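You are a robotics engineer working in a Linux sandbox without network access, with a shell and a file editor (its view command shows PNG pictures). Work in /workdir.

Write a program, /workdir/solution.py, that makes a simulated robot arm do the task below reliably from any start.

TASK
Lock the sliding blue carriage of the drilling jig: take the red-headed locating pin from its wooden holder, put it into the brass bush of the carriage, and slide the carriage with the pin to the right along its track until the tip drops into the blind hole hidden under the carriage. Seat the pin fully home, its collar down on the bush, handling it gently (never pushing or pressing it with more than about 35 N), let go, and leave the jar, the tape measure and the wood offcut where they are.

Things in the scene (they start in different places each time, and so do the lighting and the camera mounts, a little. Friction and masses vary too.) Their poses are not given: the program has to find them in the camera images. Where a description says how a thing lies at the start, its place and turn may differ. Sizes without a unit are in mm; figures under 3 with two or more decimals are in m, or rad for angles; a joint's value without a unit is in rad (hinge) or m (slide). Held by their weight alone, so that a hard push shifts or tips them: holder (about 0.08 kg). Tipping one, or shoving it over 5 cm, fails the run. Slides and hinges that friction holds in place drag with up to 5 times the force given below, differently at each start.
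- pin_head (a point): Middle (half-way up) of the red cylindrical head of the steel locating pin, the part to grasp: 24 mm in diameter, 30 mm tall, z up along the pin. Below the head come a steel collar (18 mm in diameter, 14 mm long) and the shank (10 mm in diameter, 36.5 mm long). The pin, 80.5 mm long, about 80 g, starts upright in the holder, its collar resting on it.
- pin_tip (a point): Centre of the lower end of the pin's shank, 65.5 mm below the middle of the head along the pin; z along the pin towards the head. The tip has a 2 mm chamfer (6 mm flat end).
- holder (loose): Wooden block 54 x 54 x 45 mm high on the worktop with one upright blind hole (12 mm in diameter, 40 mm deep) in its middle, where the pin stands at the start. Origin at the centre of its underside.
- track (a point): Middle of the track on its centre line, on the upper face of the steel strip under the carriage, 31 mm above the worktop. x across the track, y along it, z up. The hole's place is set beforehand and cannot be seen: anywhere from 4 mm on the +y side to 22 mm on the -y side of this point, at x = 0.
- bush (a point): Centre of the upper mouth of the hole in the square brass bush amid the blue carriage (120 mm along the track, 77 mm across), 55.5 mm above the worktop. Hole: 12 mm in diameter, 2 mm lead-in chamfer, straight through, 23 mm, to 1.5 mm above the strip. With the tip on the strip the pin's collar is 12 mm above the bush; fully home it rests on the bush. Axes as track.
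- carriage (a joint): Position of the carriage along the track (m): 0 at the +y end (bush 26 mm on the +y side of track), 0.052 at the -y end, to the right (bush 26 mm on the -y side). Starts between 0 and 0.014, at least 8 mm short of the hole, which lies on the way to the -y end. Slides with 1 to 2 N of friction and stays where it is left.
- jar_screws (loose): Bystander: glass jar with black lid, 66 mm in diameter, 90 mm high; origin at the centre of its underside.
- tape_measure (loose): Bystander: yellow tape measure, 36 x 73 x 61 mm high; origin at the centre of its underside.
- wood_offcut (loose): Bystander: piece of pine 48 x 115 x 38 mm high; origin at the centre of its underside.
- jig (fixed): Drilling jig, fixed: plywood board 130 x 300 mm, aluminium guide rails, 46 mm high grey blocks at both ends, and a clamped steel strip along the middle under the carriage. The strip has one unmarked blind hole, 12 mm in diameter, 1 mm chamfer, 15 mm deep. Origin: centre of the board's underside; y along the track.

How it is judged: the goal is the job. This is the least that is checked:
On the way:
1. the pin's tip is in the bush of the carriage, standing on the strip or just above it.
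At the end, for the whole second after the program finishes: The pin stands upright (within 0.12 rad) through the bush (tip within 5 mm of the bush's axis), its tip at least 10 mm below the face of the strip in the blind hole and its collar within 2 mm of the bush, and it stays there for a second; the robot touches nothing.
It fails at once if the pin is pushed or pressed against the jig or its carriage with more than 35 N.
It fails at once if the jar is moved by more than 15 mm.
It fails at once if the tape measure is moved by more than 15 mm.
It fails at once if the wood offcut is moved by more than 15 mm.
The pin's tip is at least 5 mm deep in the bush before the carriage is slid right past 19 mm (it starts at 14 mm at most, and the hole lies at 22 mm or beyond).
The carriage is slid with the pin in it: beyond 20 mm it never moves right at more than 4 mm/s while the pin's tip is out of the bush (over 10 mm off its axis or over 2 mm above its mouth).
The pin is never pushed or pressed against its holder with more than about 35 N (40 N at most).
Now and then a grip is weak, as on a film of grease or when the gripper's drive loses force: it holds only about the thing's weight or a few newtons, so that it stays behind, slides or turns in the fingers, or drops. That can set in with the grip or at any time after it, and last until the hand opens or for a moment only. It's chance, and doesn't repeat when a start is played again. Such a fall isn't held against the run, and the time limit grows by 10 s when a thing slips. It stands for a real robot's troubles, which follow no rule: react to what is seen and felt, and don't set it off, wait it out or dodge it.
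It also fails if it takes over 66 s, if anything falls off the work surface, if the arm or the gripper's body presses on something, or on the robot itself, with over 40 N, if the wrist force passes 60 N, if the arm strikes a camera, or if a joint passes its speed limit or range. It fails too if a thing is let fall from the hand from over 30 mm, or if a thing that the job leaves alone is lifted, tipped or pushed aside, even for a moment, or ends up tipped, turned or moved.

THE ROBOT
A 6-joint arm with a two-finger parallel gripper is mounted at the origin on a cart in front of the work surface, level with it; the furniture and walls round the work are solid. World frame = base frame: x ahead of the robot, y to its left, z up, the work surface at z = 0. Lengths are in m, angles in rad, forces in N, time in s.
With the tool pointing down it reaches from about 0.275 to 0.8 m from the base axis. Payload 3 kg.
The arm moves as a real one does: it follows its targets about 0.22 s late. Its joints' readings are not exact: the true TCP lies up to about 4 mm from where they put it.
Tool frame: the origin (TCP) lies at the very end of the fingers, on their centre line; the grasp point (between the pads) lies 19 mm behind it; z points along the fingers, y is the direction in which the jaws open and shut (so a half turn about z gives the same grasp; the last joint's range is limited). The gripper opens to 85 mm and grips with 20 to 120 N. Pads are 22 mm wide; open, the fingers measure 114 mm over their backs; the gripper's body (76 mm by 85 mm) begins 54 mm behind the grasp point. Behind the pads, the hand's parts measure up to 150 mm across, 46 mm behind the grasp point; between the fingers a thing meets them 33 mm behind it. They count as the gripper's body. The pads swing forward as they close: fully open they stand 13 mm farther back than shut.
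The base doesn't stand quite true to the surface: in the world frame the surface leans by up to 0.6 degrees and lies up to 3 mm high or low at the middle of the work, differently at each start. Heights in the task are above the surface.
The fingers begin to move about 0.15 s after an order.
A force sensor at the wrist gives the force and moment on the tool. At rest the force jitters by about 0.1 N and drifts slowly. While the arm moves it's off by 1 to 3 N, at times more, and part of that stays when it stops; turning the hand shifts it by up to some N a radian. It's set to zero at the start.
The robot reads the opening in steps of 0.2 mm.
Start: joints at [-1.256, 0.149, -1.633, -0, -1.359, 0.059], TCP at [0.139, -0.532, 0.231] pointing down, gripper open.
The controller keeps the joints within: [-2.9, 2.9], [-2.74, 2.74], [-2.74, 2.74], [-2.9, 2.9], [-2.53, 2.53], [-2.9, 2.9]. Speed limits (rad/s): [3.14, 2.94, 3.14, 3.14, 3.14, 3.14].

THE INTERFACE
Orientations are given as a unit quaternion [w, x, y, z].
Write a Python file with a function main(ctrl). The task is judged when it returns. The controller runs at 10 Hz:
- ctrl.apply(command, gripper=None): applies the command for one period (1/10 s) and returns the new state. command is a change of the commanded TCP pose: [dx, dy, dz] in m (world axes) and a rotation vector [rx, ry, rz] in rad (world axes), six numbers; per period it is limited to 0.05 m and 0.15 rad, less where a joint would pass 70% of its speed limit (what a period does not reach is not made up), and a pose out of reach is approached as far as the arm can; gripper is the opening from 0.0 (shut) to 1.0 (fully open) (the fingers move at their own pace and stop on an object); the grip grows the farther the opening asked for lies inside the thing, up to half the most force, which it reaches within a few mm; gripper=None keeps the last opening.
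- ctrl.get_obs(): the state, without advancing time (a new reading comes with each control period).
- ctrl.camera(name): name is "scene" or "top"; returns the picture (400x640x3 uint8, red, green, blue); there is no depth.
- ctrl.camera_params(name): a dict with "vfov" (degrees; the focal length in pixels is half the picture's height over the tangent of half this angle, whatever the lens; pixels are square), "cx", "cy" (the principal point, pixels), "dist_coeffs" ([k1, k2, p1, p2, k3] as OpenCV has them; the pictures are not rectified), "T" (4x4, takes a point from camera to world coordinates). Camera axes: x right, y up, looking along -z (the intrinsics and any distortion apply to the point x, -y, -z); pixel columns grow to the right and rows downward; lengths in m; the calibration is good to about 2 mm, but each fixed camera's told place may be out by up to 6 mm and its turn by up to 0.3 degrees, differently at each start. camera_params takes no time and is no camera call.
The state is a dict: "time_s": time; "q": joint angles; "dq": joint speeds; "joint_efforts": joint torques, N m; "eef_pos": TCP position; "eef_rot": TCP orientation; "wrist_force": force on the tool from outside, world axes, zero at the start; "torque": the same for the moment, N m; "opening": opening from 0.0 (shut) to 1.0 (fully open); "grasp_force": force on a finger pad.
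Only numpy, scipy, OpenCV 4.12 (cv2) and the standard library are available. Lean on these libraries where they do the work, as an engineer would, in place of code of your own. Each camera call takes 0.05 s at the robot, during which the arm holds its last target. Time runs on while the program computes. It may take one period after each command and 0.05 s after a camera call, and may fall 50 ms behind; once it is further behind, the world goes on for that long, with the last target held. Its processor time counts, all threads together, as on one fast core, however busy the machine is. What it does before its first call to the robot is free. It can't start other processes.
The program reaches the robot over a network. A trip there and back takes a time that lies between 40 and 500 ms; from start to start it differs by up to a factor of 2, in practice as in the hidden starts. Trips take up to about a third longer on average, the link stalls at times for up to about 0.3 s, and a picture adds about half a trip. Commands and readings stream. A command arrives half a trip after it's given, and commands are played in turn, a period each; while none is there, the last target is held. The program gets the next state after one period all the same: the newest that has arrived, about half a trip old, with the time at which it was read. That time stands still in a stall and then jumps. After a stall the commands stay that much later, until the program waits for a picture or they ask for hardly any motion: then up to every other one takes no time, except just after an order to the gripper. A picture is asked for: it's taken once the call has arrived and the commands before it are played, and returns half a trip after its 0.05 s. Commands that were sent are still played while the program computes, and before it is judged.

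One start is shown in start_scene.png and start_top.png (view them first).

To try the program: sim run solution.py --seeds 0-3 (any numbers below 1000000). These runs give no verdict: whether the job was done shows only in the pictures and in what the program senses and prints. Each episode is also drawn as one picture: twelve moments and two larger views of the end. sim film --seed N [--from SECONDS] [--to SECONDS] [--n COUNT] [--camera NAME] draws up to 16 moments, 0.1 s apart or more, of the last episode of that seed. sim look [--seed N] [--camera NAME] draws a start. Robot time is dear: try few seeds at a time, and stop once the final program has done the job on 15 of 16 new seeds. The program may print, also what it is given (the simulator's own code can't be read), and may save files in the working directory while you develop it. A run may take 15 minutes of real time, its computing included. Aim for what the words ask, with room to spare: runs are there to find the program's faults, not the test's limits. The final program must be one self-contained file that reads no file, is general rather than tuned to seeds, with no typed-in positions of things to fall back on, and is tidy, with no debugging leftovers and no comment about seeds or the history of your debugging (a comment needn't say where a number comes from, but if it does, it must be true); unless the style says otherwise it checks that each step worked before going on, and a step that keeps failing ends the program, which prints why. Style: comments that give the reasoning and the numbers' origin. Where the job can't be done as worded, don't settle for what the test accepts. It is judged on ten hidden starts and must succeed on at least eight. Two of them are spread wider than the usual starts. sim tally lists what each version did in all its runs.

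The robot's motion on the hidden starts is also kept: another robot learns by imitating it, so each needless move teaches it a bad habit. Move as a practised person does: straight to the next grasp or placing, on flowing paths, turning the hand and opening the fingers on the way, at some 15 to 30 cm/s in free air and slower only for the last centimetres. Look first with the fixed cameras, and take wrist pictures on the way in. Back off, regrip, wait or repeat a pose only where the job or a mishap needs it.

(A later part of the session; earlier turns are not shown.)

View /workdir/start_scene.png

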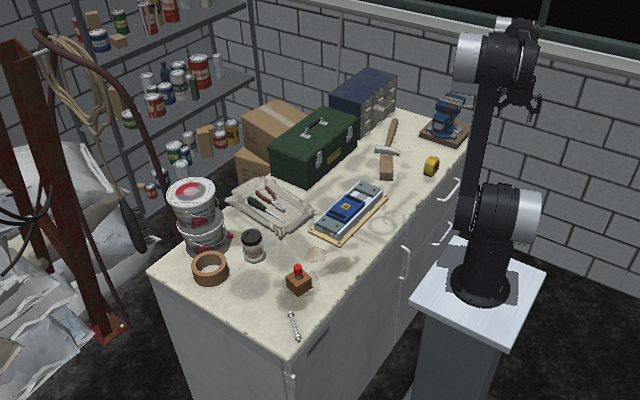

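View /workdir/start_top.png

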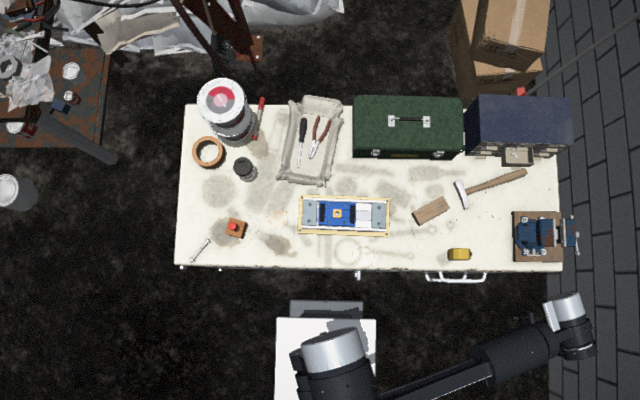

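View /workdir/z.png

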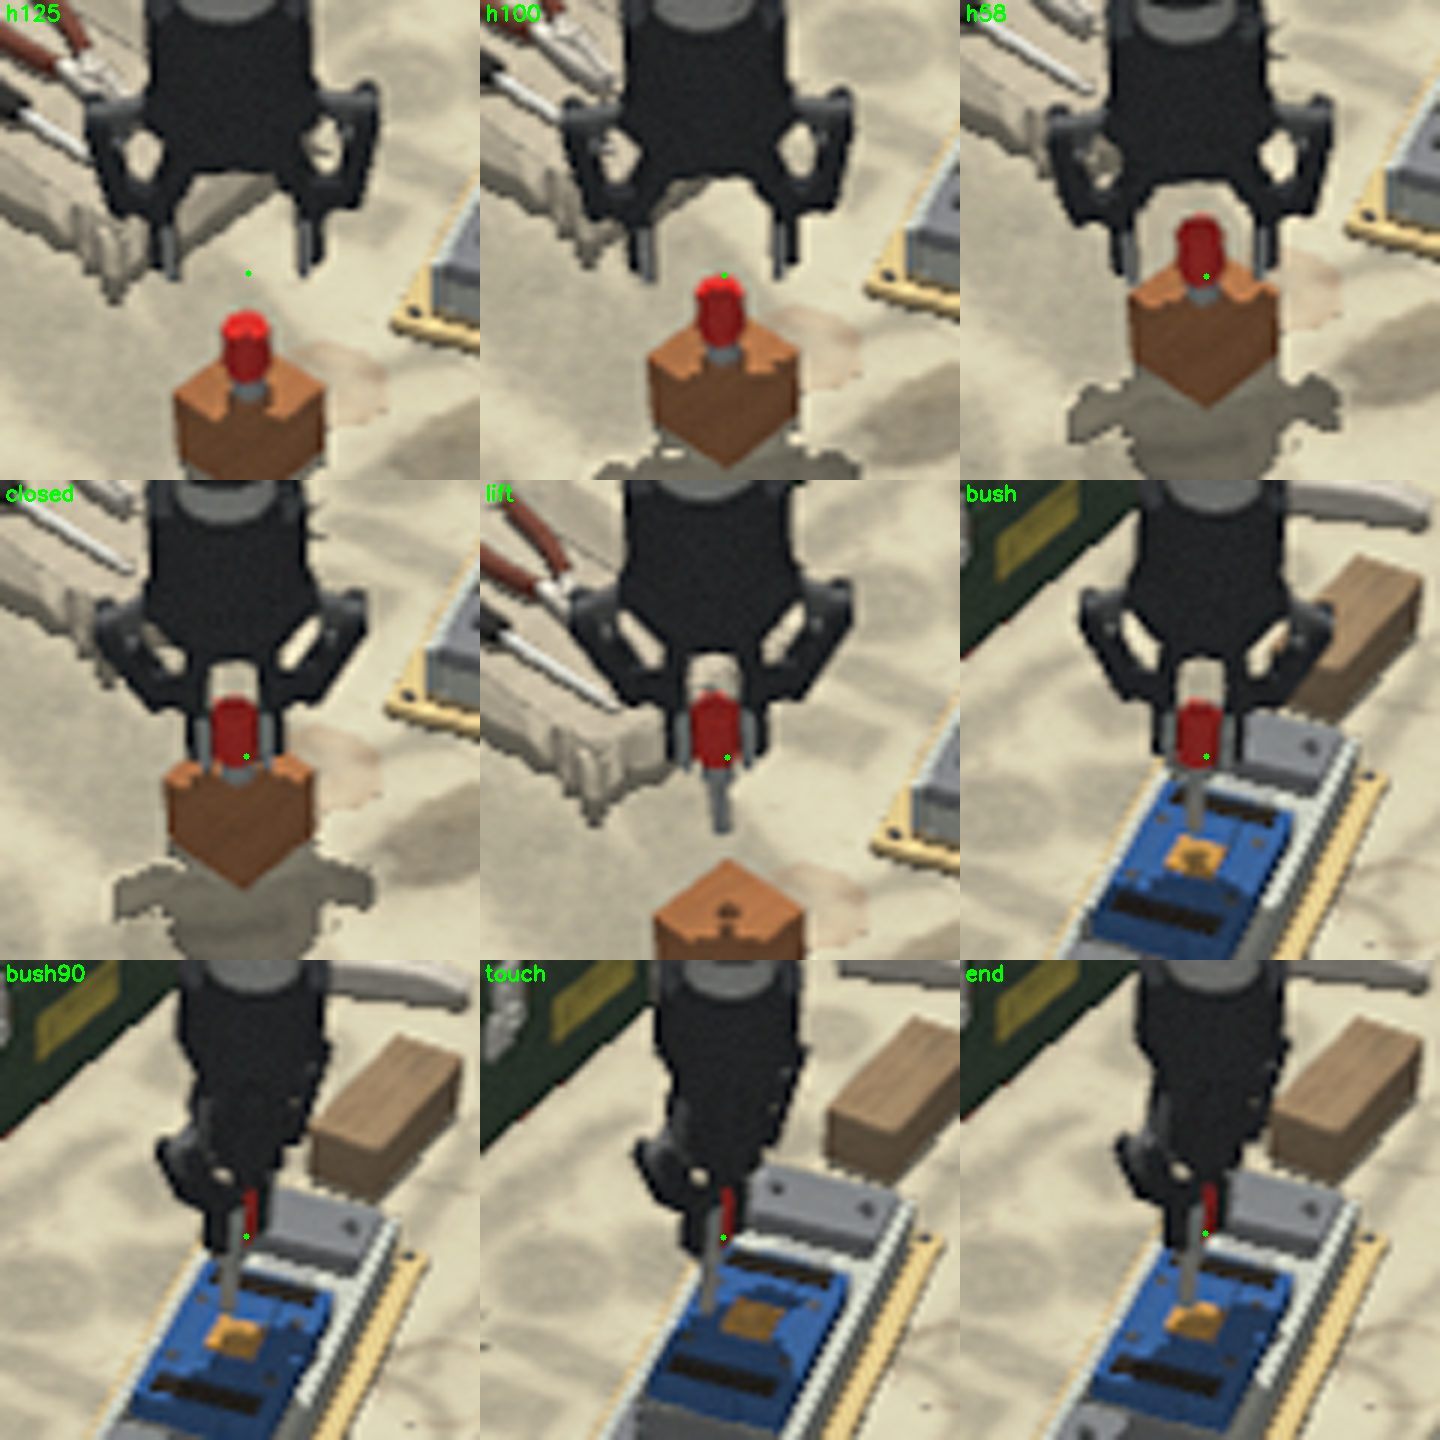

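```bash
cd /workdir; cat > kin.py <<'E'
import pickle,numpy as np
from scipy.spatial.transform import Rotation as Rot
from scipy.optimize import least_squares
np.set_printoptions(precision=2,suppress=True,linewidth=200)
def fk(q,P,sg):
    R=np.eye(3);p=np.zeros(3)
    offs=[[0,0,P[0]],[P[1],0,0],[P[2],0,P[3]],[P[4],P[8],P[5]],[0,0,0],[0,0,0]]
    for i,a in enumerate('zyyzyz'):
        p=p+R@offs[i];R=R@Rot.from_euler(a,sg[i]*q[i]).as_matrix()
    return p+R@[P[7],0,P[6]],R
if __name__=='__main__':
    D=pickle.load(open('d/ex1.pkl','rb'));L=D['L'];sg=[1,1,-1,1,-1,1]
    S=L[::4]
    r=least_squares(lambda P:np.concatenate([fk(o['q'],P,sg)[0]-o['eef_pos'] for *_,o in S]),[.2,0,0,.4,0,.4,.25,0,0]);P=r.x
    print(P*1000,abs(r.fun).max()); print(fk(L[0][3]['q'],P,sg)[1],Rot.from_quat(L[0][3]['eef_rot'],scalar_first=True).as_matrix())
    R0=fk(L[0][3]['q'],P,sg)[1];y0=L[0][1]
    for p,y,g,o in L:
        if not(10.4<o['time_s']<11.7 or 19<o['time_s']<21.7 or 23.3<o['time_s']<28.7):continue
        Rt=Rot.from_euler('z',y-y0).as_matrix()@R0
        def f(q):
            a,R=fk(q,P,sg);return np.r_[a-p-[.00006,-.00025,.00056],Rot.from_matrix(R@Rt.T).as_rotvec()]
        qc=least_squares(f,o['q']).x
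        print('%.2f'%o['time_s'],(o['q']*1000)[[0,1,2,4]].round(1),((o['q']-qc)*1000).round(1),o['wrist_force'].round(1),o['joint_efforts'][[0,1,2,4]].round(1),o['torque'])
E
python3 kin.py | sed 's/  */ /g'
```

```text
[283.88 -0. 0.06 376.82 -0.01 504.23 319.48 -0. -32.36] 7.488937837327181e-05
[[-0.25 0.97 -0. ]
 [ 0.97 0.25 0. ]
 [ 0. 0. -1. ]] [[ 0.25 -0.97 -0. ]
 [-0.97 -0.25 0. ]
 [-0. -0. -1. ]]
10.59 [ 513.1 265.2 -1869.1 -1007. ] [ 0.6 0.1 -0.2 -1.2 0.7 1.2] [-0.1 0.4 10. ] [11.4 -3.6 6.4 2.3] [ 0.04 -0.03 -0.01]
10.70 [ 513.1 265.2 -1869.1 -1007. ] [ 0.6 2.3 -1. -1.2 3.7 1.1] [ 0. 0.4 10.1] [11.5 -3.8 6.4 2.3] [ 0.05 -0.03 0. ]
10.79 [ 513.1 265.2 -1869.1 -1007. ] [ 0.6 7.5 -2.9 -1.2 10.8 1.1] [ 0.1 0.4 10.1] [11.4 -4.6 6.6 2.2] [ 0.05 -0.04 0.01]
10.88 [ 513.1 265.2 -1869.1 -1007. ] [ 0.6 16. -6.2 -1.2 22.6 1.1] [ 0.2 0.3 10. ] [11.5 -9.3 7.3 1.6] [ 0.05 -0.03 -0. ]
11.00 [ 513.1 265.2 -1869.1 -1007. ] [ 0.6 27.4 -11. -1.2 38.9 1.1] [ 0. 0.3 10. ] [ 11.4 -22.5 9.6 -0.1] [ 0.05 -0.03 0.02]
11.08 [ 513.1 265.2 -1869.1 -1007. ] [ 0.6 40.9 -17.5 -1.1 58.8 1. ] [-0.1 0.5 10.2] [ 11.5 -42.5 13.2 -2.8] [ 0.05 -0.04 0. ]
11.18 [ 513.1 263.7 -1869.2 -1013.2] [ 0.6 53.8 -25.4 -1.1 74.9 1. ] [ 1. 0.9 -1. ] [ 11.4 -62.3 21.5 -3.2] [ 0.09 -0.19 0.02]
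11.29 [ 513.1 253.6 -1868.8 -1031.4] [ 0.6 58. -33.7 -1.1 79.8 1. ] [-0.2 0.6 -1.5] [ 11.4 -60.3 34.6 -2.5] [-0. 0.01 0. ]
11.39 [ 513.1 238.6 -1861.9 -1049.5] [ 0.6 56.2 -36. -1.1 83.9 0.9] [ 0.5 -0.3 -2. ] [ 11.4 -54.6 31.6 -2.7] [-0.01 -0.01 -0.01]
11.49 [ 513.1 222.6 -1852.2 -1070.2] [ 0.6 51.5 -35. -1. 83.2 1. ] [ 0.2 -0.1 -1.5] [ 11.4 -51.8 30.1 -2.7] [-0.01 0.02 0.01]
11.58 [ 513.1 208.6 -1843.7 -1090.4] [ 0.6 46.3 -34. -1.1 79.4 0.9] [-0.5 0.5 -0.8] [ 11.5 -50.8 30.5 -2.6] [ 0.01 -0.01 0.01]
11.69 [ 513.1 193.3 -1833.8 -1114.5] [ 0.6 37.2 -29.8 -1. 67.1 0.9] [-0.4 0.2 -1.7] [ 11.4 -49.7 30.8 -2.5] [-0. 0. -0.]
19.11 [ 12.3 -11.3 -2041.8 -1111.6] [ 0.6 -22.2 -15.7 0.1 -6. 23.4] [ 0.1 0.5 -1.3] [-14. 3.2 30.2 2.3] [0.01 0.02 0. ]
19.20 [ 12.3 -2.1 -2035.7 -1108.7] [ 0.6 -13. -9.6 0.1 -3.1 23.4] [-0. 0.5 -0.7] [-14.6 1.2 29.8 2.2] [ 0. -0.02 0.02]
19.28 [ 12.3 3.6 -2031.8 -1106.9] [ 0.6 -7.3 -5.7 0.1 -1.3 23.3] [ 0.7 0.6 -1.2] [-15. 0.3 29.6 2.3] [ 0. -0.01 0.01]
19.40 [ 11.6 7.7 -2028.9 -1105.5] [-0.2 -3.2 -2.8 0.1 0.1 23.3] [ 0.6 0.3 -1.1] [-11.5 1.1 30. 2.3] [-0. -0. 0.01]
19.49 [ 11.1 8.9 -2027.9 -1105.1] [-0.7 -2. -1.8 0.1 0.6 23.3] [ 0.3 0.5 -0.8] [-11.6 2.2 30.2 2.3] [ 0.01 -0.01 0.01]
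19.58 [ 11. 9.4 -2027.5 -1104.8] [-0.7 -1.5 -1.4 0.1 0.8 23.3] [ 0.2 0.5 -0.9] [-11.3 2.8 30.3 2.3] [-0. 0.01 0.01]
19.70 [ 11.1 9.6 -2027.2 -1104.7] [-0.7 -1.6 -0.8 0. 0.2 23.3] [ 0.1 0.4 -0.8] [-10.5 3. 30.3 2.3] [0.01 0.01 0.01]
19.81 [ 11.1 9.8 -2027.1 -1104.7] [-0.7 -1.9 -0.4 0.1 -0.4 23.3] [ 0.2 0.3 -0.8] [-9.9 3. 30.3 2.3] [-0. 0.01 0.02]
19.90 [ 11. 9.9 -2027. -1104.6] [-0.7 -2.2 -0.1 0.1 -1. 23.3] [ 0. 0.5 -1. ] [-9.2 3.2 30.2 2.3] [ 0.02 -0.01 0.01]
20.00 [ 11. 10.2 -2027. -1104.3] [-0.7 -2.3 0.2 0.1 -1.3 23.3] [ 0.1 0.6 -0.9] [-8.6 3.2 29.8 2.3] [ 0. -0.01 0.01]
20.09 [ 11. 10.5 -2027. -1103.8] [-0.7 -2.4 0.4 0.1 -1.4 23.3] [ 0.1 0.6 -1. ] [-8. 3.1 29.2 2.3] [-0. 0.02 0.01]
20.20 [ 11. 10.9 -2027. -1103.2] [-0.7 -2.4 0.7 0. -1.5 23.3] [ 0.1 0.8 -0.6] [-7.2 3. 28.2 2.4] [0. 0.01 0.01]
20.30 [ 11.1 11.3 -2027. -1102.5] [-0.7 -2.4 1. 0.1 -1.5 23.3] [ 0. 0.5 -1.1] [-6.6 3.1 27. 2.3] [-0.01 0.01 0.01]
20.40 [ 11. 11.7 -2027. -1101.9] [-0.7 -2.4 1.2 0. -1.5 23.2] [-0. 0.5 -1. ] [-5.9 3. 25.5 2.3] [-0.01 0. 0.01]
20.50 [ 11.1 12.1 -2027. -1101.2] [-0.7 -2.4 1.5 0.1 -1.5 23.3] [ 0.2 0.6 -1. ] [-5.3 3. 23.8 2.3] [-0. -0. 0.01]
20.61 [ 11. 12.5 -2027. -1100.5] [-0.7 -2.4 1.7 0. -1.5 23.3] [ 0.1 0.3 -0.9] [-4.6 3.1 21.6 2.3] [ 0. -0.01 0. ]
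20.70 [ 11.1 12.9 -2027. -1099.9] [-0.7 -2.4 2. 0.1 -1.5 23.2] [ 0.3 0.5 -0.6] [-4. 3.1 19.6 2.3] [-0. -0.01 0. ]
20.80 [ 11.1 13.3 -2027. -1099.2] [-0.7 -2.4 2.3 0. -1.5 23.3] [ 0.1 0.3 -0.8] [-3.3 2.9 17.1 2.3] [0.02 0.01 0. ]
20.90 [ 11.1 13.7 -2027. -1098.6] [-0.7 -2.4 2.5 0.1 -1.5 23.3] [ 0.1 0.1 -0.9] [-2.7 3. 14.4 2.3] [-0.01 0. 0.01]
21.00 [ 11.1 14.1 -2027. -1097.9] [-0.7 -2.4 2.7 0.1 -1.6 23.3] [ 0.1 0.6 -0.7] [-2. 3. 11.4 2.3] [-0. -0. 0.01]
21.11 [ 11.1 14.6 -2027. -1097.1] [-0.7 -2.4 3. 0. -1.4 23.2] [ 0.2 0.4 -0.8] [-1.3 2.9 8. 2.3] [-0. 0.02 0.02]
21.20 [ 11.1 14.9 -2027. -1096.6] [-0.7 -2.4 3.2 0. -1.5 23.3] [ 0.4 0.6 -0.8] [-0.7 3. 5.3 2.3] [ 0. -0.01 0.02]
21.30 [ 11.1 15.3 -2028.6 -1095.9] [-0.7 -2.4 1.9 0.1 -1.5 23.3] [ 0.3 0.7 -0.7] [-0.1 3.1 7.9 2.3] [0.01 0.01 0.01]
21.40 [ 11. 15.8 -2029.9 -1095.3] [-0.7 -2.4 0.9 0. -1.6 23.3] [ 0. 0.5 -0.7] [0.6 2.9 8.1 2.3] [-0. -0. 0.03]
21.51 [ 11. 16.2 -2030.5 -1094.5] [-0.7 -2.3 0.5 0. -1.5 23.3] [ 0. 0.7 -0.9] [1.3 2.9 7.7 2.3] [0.01 0. 0.02]
21.60 [ 11.1 16.6 -2030.9 -1093.9] [-0.7 -2.4 0.4 0.1 -1.5 23.2] [ 0.1 0.5 -0.7] [1.9 3. 7.6 2.3] [-0. -0.01 0.02]
21.68 [ 11. 16.9 -2031.1 -1093.4] [-0.7 -2.5 0.4 0. -1.7 23.3] [ 0.2 0.7 -0.6] [2.4 3. 7.6 2.3] [ 0. -0. 0.]
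23.31 [ 11.1 23.6 -2035.5 -1082.6] [-0.7 -2.4 0.1 0.1 -1.5 23.2] [ 0.3 0.7 -0.5] [13.2 2.8 7.5 2.3] [-0. -0.01 0.01]
23.40 [ 11.1 24. -2035.7 -1081.9] [-0.7 -2.5 0.1 0.1 -1.5 23.3] [ 0.3 0.6 -0.6] [13.7 2.9 7.5 2.3] [-0. -0. 0.01]
23.49 [ 11.1 24.4 -2035.9 -1081.3] [-0.7 -2.5 0.1 0.1 -1.6 23.3] [ 0.4 0.5 -0.7] [14.4 2.8 7.5 2.3] [-0. -0. 0.02]
23.59 [ 11.1 24.8 -2036.2 -1080.7] [-0.7 -2.5 0.1 0. -1.6 23.3] [ 0.2 0.8 -0.5] [15. 2.8 7.5 2.3] [0.01 0.01 0.01]
23.68 [ 11.6 25.2 -2036.4 -1080.1] [-0.2 -2.5 0.1 0.1 -1.7 23.3] [ 0.3 0.9 -0.8] [11.8 2.8 7.4 2.3] [-0.01 0. 0.03]
23.81 [ 12.4 25.7 -2036.7 -1079.2] [ 0.6 -2.4 0.1 0.1 -1.5 23.3] [ 0.4 0.5 -0.7] [11.6 2.9 7.5 2.4] [ 0. -0.01 0.01]
23.90 [ 12.4 26. -2036.8 -1078.7] [ 0.6 -2.5 0.2 0.1 -1.6 23.2] [0.1 0.6 2.3] [11.3 3.5 7. 2.3] [0.02 0.03 0.02]
24.00 [ 12.4 26.2 -2036.8 -1078.3] [ 0.6 -2.8 0.5 0.1 -1.9 23.2] [-0.3 1.1 5. ] [10.7 5.1 6.2 2.6] [0.03 0.15 0.02]
24.10 [ 12.4 26.4 -2036.8 -1077.9] [ 0.6 -3. 0.7 0. -2.2 23.2] [-1.1 0.7 8.6] [10.5 6.3 5.5 2.8] [0.04 0.28 0.01]
24.20 [ 12.4 26.5 -2036.7 -1077.6] [ 0.6 -2.9 0.8 -0. -1.8 23.2] [-1.5 0.8 11.6] [10.4 7.5 4.8 2.9] [0.04 0.37 0.02]
24.30 [ 12.4 26.7 -2036.7 -1077.2] [ 0.6 -2.7 0.8 -0. -1.5 23.3] [-1.8 0.8 14.5] [10.4 8.6 4.3 3.1] [0.07 0.48 0.02]
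24.38 [ 12.4 26.8 -2036.7 -1077. ] [ 0.6 -2.6 0.8 -0. -1.2 23.2] [-2.2 1. 16.4] [10.4 9.3 4. 3.2] [0.07 0.56 0.01]
24.51 [ 12.4 26.9 -2036.7 -1076.5] [ 0.6 -2.5 0.8 -0.8 -0.8 23.3] [-2.1 2.3 17.2] [10.4 9.6 3.7 3.1] [0.38 0.57 0.03]
24.60 [ 12.4 27. -2036.6 -1076.5] [ 0.7 -2.4 0.9 -0.8 -0.7 23.3] [-2.4 2.2 17.6] [10.5 9.9 3.6 3.2] [0.37 0.56 0.03]
24.71 [ 12.4 27. -2036.6 -1076.5] [ 0.6 -2.4 0.9 -0.8 -0.7 23.2] [-2.4 2.2 17.6] [10.4 10. 3.5 3.3] [0.38 0.56 0.02]
24.80 [ 12.4 26.9 -2036.6 -1076.5] [ 0.7 -2.5 0.8 -0.8 -0.7 23.3] [-2.4 2.3 17.8] [10.4 9.9 3.6 3.3] [0.38 0.56 0.03]
24.90 [ 12.4 26.9 -2036.7 -1076.5] [ 0.7 -2.4 0.8 -0.8 -0.7 23.3] [-2.4 2.3 17.7] [10.4 10. 3.5 3.2] [0.36 0.57 0.02]
25.00 [ 12.4 27. -2036.6 -1076.5] [ 0.6 -2.4 0.9 -0.8 -0.7 23.2] [-2.3 2.2 17.9] [10.4 10. 3.5 3.3] [0.35 0.55 0.02]
25.10 [ 12.4 26.9 -2036.7 -1076.5] [ 0.6 -2.4 0.8 -0.8 -0.7 23.2] [-2.3 2.2 17.8] [10.4 10. 3.5 3.4] [0.37 0.57 0.02]
25.21 [ 12.4 27. -2036.7 -1076.5] [ 0.6 -2.4 0.8 -0.8 -0.7 23.3] [-2.3 2.2 17.9] [10.4 9.9 3.5 3.3] [0.37 0.58 0.02]
25.30 [ 12.4 27. -2036.6 -1076.5] [ 0.6 -2.4 0.9 -0.8 -0.7 23.3] [-2.4 2.2 17.9] [10.4 10. 3.5 3.3] [0.36 0.56 0.03]
25.40 [ 12.4 27. -2036.6 -1076.4] [ 0.6 -2.4 0.8 -0.8 -0.7 23.3] [-2.3 2.2 17.9] [10.4 10. 3.6 3.3] [0.37 0.56 0.02]
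25.51 [ 12.4 26.9 -2036.6 -1076.5] [ 0.6 -2.5 0.9 -0.8 -0.7 23.3] [-2.2 2.4 17.9] [10.4 10. 3.5 3.3] [0.36 0.56 0.02]
25.91 [ 12.4 26.9 -2036.6 -1076.5] [-0. -2.4 0.9 -0.8 -0.7 22.6] [-2.3 2.2 17.8] [10.4 10. 3.6 3.2] [0.38 0.56 0.02]
26.00 [ 12.4 27. -2036.6 -1076.5] [-0.7 -2.3 0.9 -0.8 -0.7 21.9] [-2.3 2.3 17.9] [10.4 10. 3.5 3.3] [0.36 0.57 0.02]
26.11 [ 12.4 27. -2036.7 -1076.4] [-1.3 -2.3 1. -0.8 -0.7 21.3] [-2.4 2.2 17.9] [11.2 9.9 3.4 3.3] [0.37 0.57 0.01]
26.20 [ 12.4 26.9 -2036.6 -1076.4] [-2. -2.3 1.1 -0.8 -0.7 20.6] [-2.3 2.3 17.9] [12.4 9.8 3.4 3.3] [0.36 0.55 0.03]
26.27 [ 12.4 26.9 -2036.7 -1076.5] [-2.7 -2.2 1.1 -0.8 -0.7 20. ] [-2.2 2.3 17.9] [13.5 9.6 3.4 3.3] [0.37 0.57 0.03]
26.41 [ 12.9 26.9 -2036.6 -1076.5] [-2.8 -2.2 1.1 -0.9 -0.7 19.3] [-2.6 -0.7 17.5] [12.3 9.3 3.2 3.3] [-0.31 0.58 -0.01]
26.51 [ 13.6 27. -2036.7 -1076.5] [-2.7 -2.1 1.2 -1.8 -0.7 18.6] [-2.7 -0.8 16. ] [12.5 9.2 3.1 3.3] [-0.39 0.63 0. ]
26.61 [ 14.2 27. -2036.7 -1076.4] [-2.8 -2. 1.2 -2. -0.7 18. ] [-1.6 -1.1 15.3] [13. 8.9 2.9 3.3] [-0.45 0.4 0. ]
26.71 [ 14.7 27. -2036.6 -1076.4] [-3. -2. 1.3 -2. -0.7 17.3] [-1.4 -1.8 15.5] [13.3 8.7 2.9 3.3] [-0.57 0.28 -0. ]
26.80 [ 15.3 27. -2036.7 -1075.9] [-3.1 -2. 1.3 -2. -0.2 16.7] [-1.6 -2. 15.5] [13.3 8.6 2.8 2.8] [-0.58 0.34 0. ]
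26.80 [ 15.3 27. -2036.7 -1075.9] [-3.1 -2. 1.3 -2. -0.2 16.7] [-1.6 -2. 15.5] [13.3 8.6 2.8 2.8] [-0.58 0.34 0. ]
27.00 [ 16.5 26.9 -2036.7 -1075.6] [-1.8 -2. 1.3 -2. 0.2 18.2] [-0.7 -2.3 14.9] [13.2 8.2 2.6 2.8] [-0.71 0.18 -0. ]
27.11 [ 17.2 27. -2036.7 -1075.5] [-1.2 -2. 1.3 -2. 0.2 18.8] [-0.5 -2.1 14.8] [13.1 8. 2.5 2.9] [-0.64 0.09 0.01]
27.20 [ 17.5 27. -2036.6 -1075.5] [-0.8 -2. 1.3 -2. 0.2 19.1] [-0.3 -2.5 14.7] [13. 8. 2.5 2.9] [-0.74 0.08 0. ]
27.31 [ 17.7 27. -2036.7 -1075.5] [-0.7 -2. 1.3 -2. 0.2 19.3] [-0.2 -2.5 14.5] [13.1 7.9 2.5 2.8] [-0.72 0.06 -0.01]
27.40 [ 17.7 27. -2036.6 -1075.6] [-0.6 -1.3 1.7 -2. 0.4 19.4] [-0.2 -2.4 14.5] [13.2 8. 2.4 2.8] [-0.72 0.06 0.02]
27.49 [ 17.7 27. -2036.6 -1075.5] [-0.3 2.5 4. -2. 2. 19.7] [-0.4 -2.4 14.5] [13.3 8. 2.5 2.8] [-0.73 0.07 -0.01]
27.59 [ 17.7 27. -2036.6 -1075.5] [ 0.3 10.7 8.9 -2. 5.3 20.4] [-0.2 -2.5 14.5] [13.3 7.8 2.4 2.8] [-0.73 0.07 -0.01]
27.69 [ 17.7 27. -2036.6 -1075.5] [ 1.2 22.7 16.1 -2. 10.2 21.3] [-0.3 -2.4 14.6] [13.2 5.3 1.7 2.7] [-0.74 0.07 -0. ]
27.81 [ 17.7 27. -2036.7 -1075.5] [ 2.3 37. 24.3 -2. 16.2 22.3] [-0.2 -2.4 17.4] [12.6 -9.7 -0.9 2.2] [-0.69 -0.01 -0.01]
27.90 [ 17.8 26.8 -2037.4 -1075.4] [ 3.4 51.2 31.8 -2.1 22.4 23.5] [ 1.6 -1.7 29.7] [ 11.4 -33.7 -6.4 1.2] [-0.55 -0.43 0. ]
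28.01 [ 17.8 22.3 -2041.5 -1075.3] [ 4.4 58.9 34.6 -1.9 27.8 24.4] [ 4. 0.7 16.5] [ 9.4 -39.8 -3.9 -0.9] [ 0.04 -0.88 0.01]
28.11 [ 17.8 13.2 -2050.1 -1075.5] [ 5.1 58.1 30.6 -1.9 31.3 25.1] [2.2 1. 4.5] [ 7.1 -43.6 3.5 -3.4] [ 0. -0.3 0.01]
28.21 [ 17.8 1.3 -2060.1 -1082.3] [ 5.4 50.1 22.8 -1.8 26.2 25.4] [ 3.4 1.2 -3. ] [ 3.4 -51.1 8.2 -2.8] [ 0.04 -0.82 0.03]
28.30 [ 17.7 -13.2 -2067.4 -1089.9] [ 5.4 36.3 15.9 -1.8 18.9 25.4] [ 0.6 0.3 -1.1] [ -1.1 -43.7 7.3 -2.4] [0.01 0. 0.01]
28.38 [ 17.8 -26.2 -2073.2 -1097.2] [ 5.4 23.3 10.1 -1.8 11.7 25.4] [ 0.1 -0. -0.8] [ -5.4 -38.6 8.1 -1.9] [-0. 0.03 0.01]
28.51 [ 17.8 -40.2 -2079.3 -1102.4] [ 5.4 9.3 4. -1.8 6.5 24.3] [ 0.9 0.7 -0.2] [-11.9 -35.3 8.2 -2.2] [0.01 0.01 0.02]
28.61 [ 17.4 -46. -2081.9 -1105.2] [ 5.1 3.4 1.4 -1.9 3.7 23.8] [ 0.4 0.4 -0.7] [-13.2 -35.9 8.1 -2.2] [0. 0.01 0.01]
```

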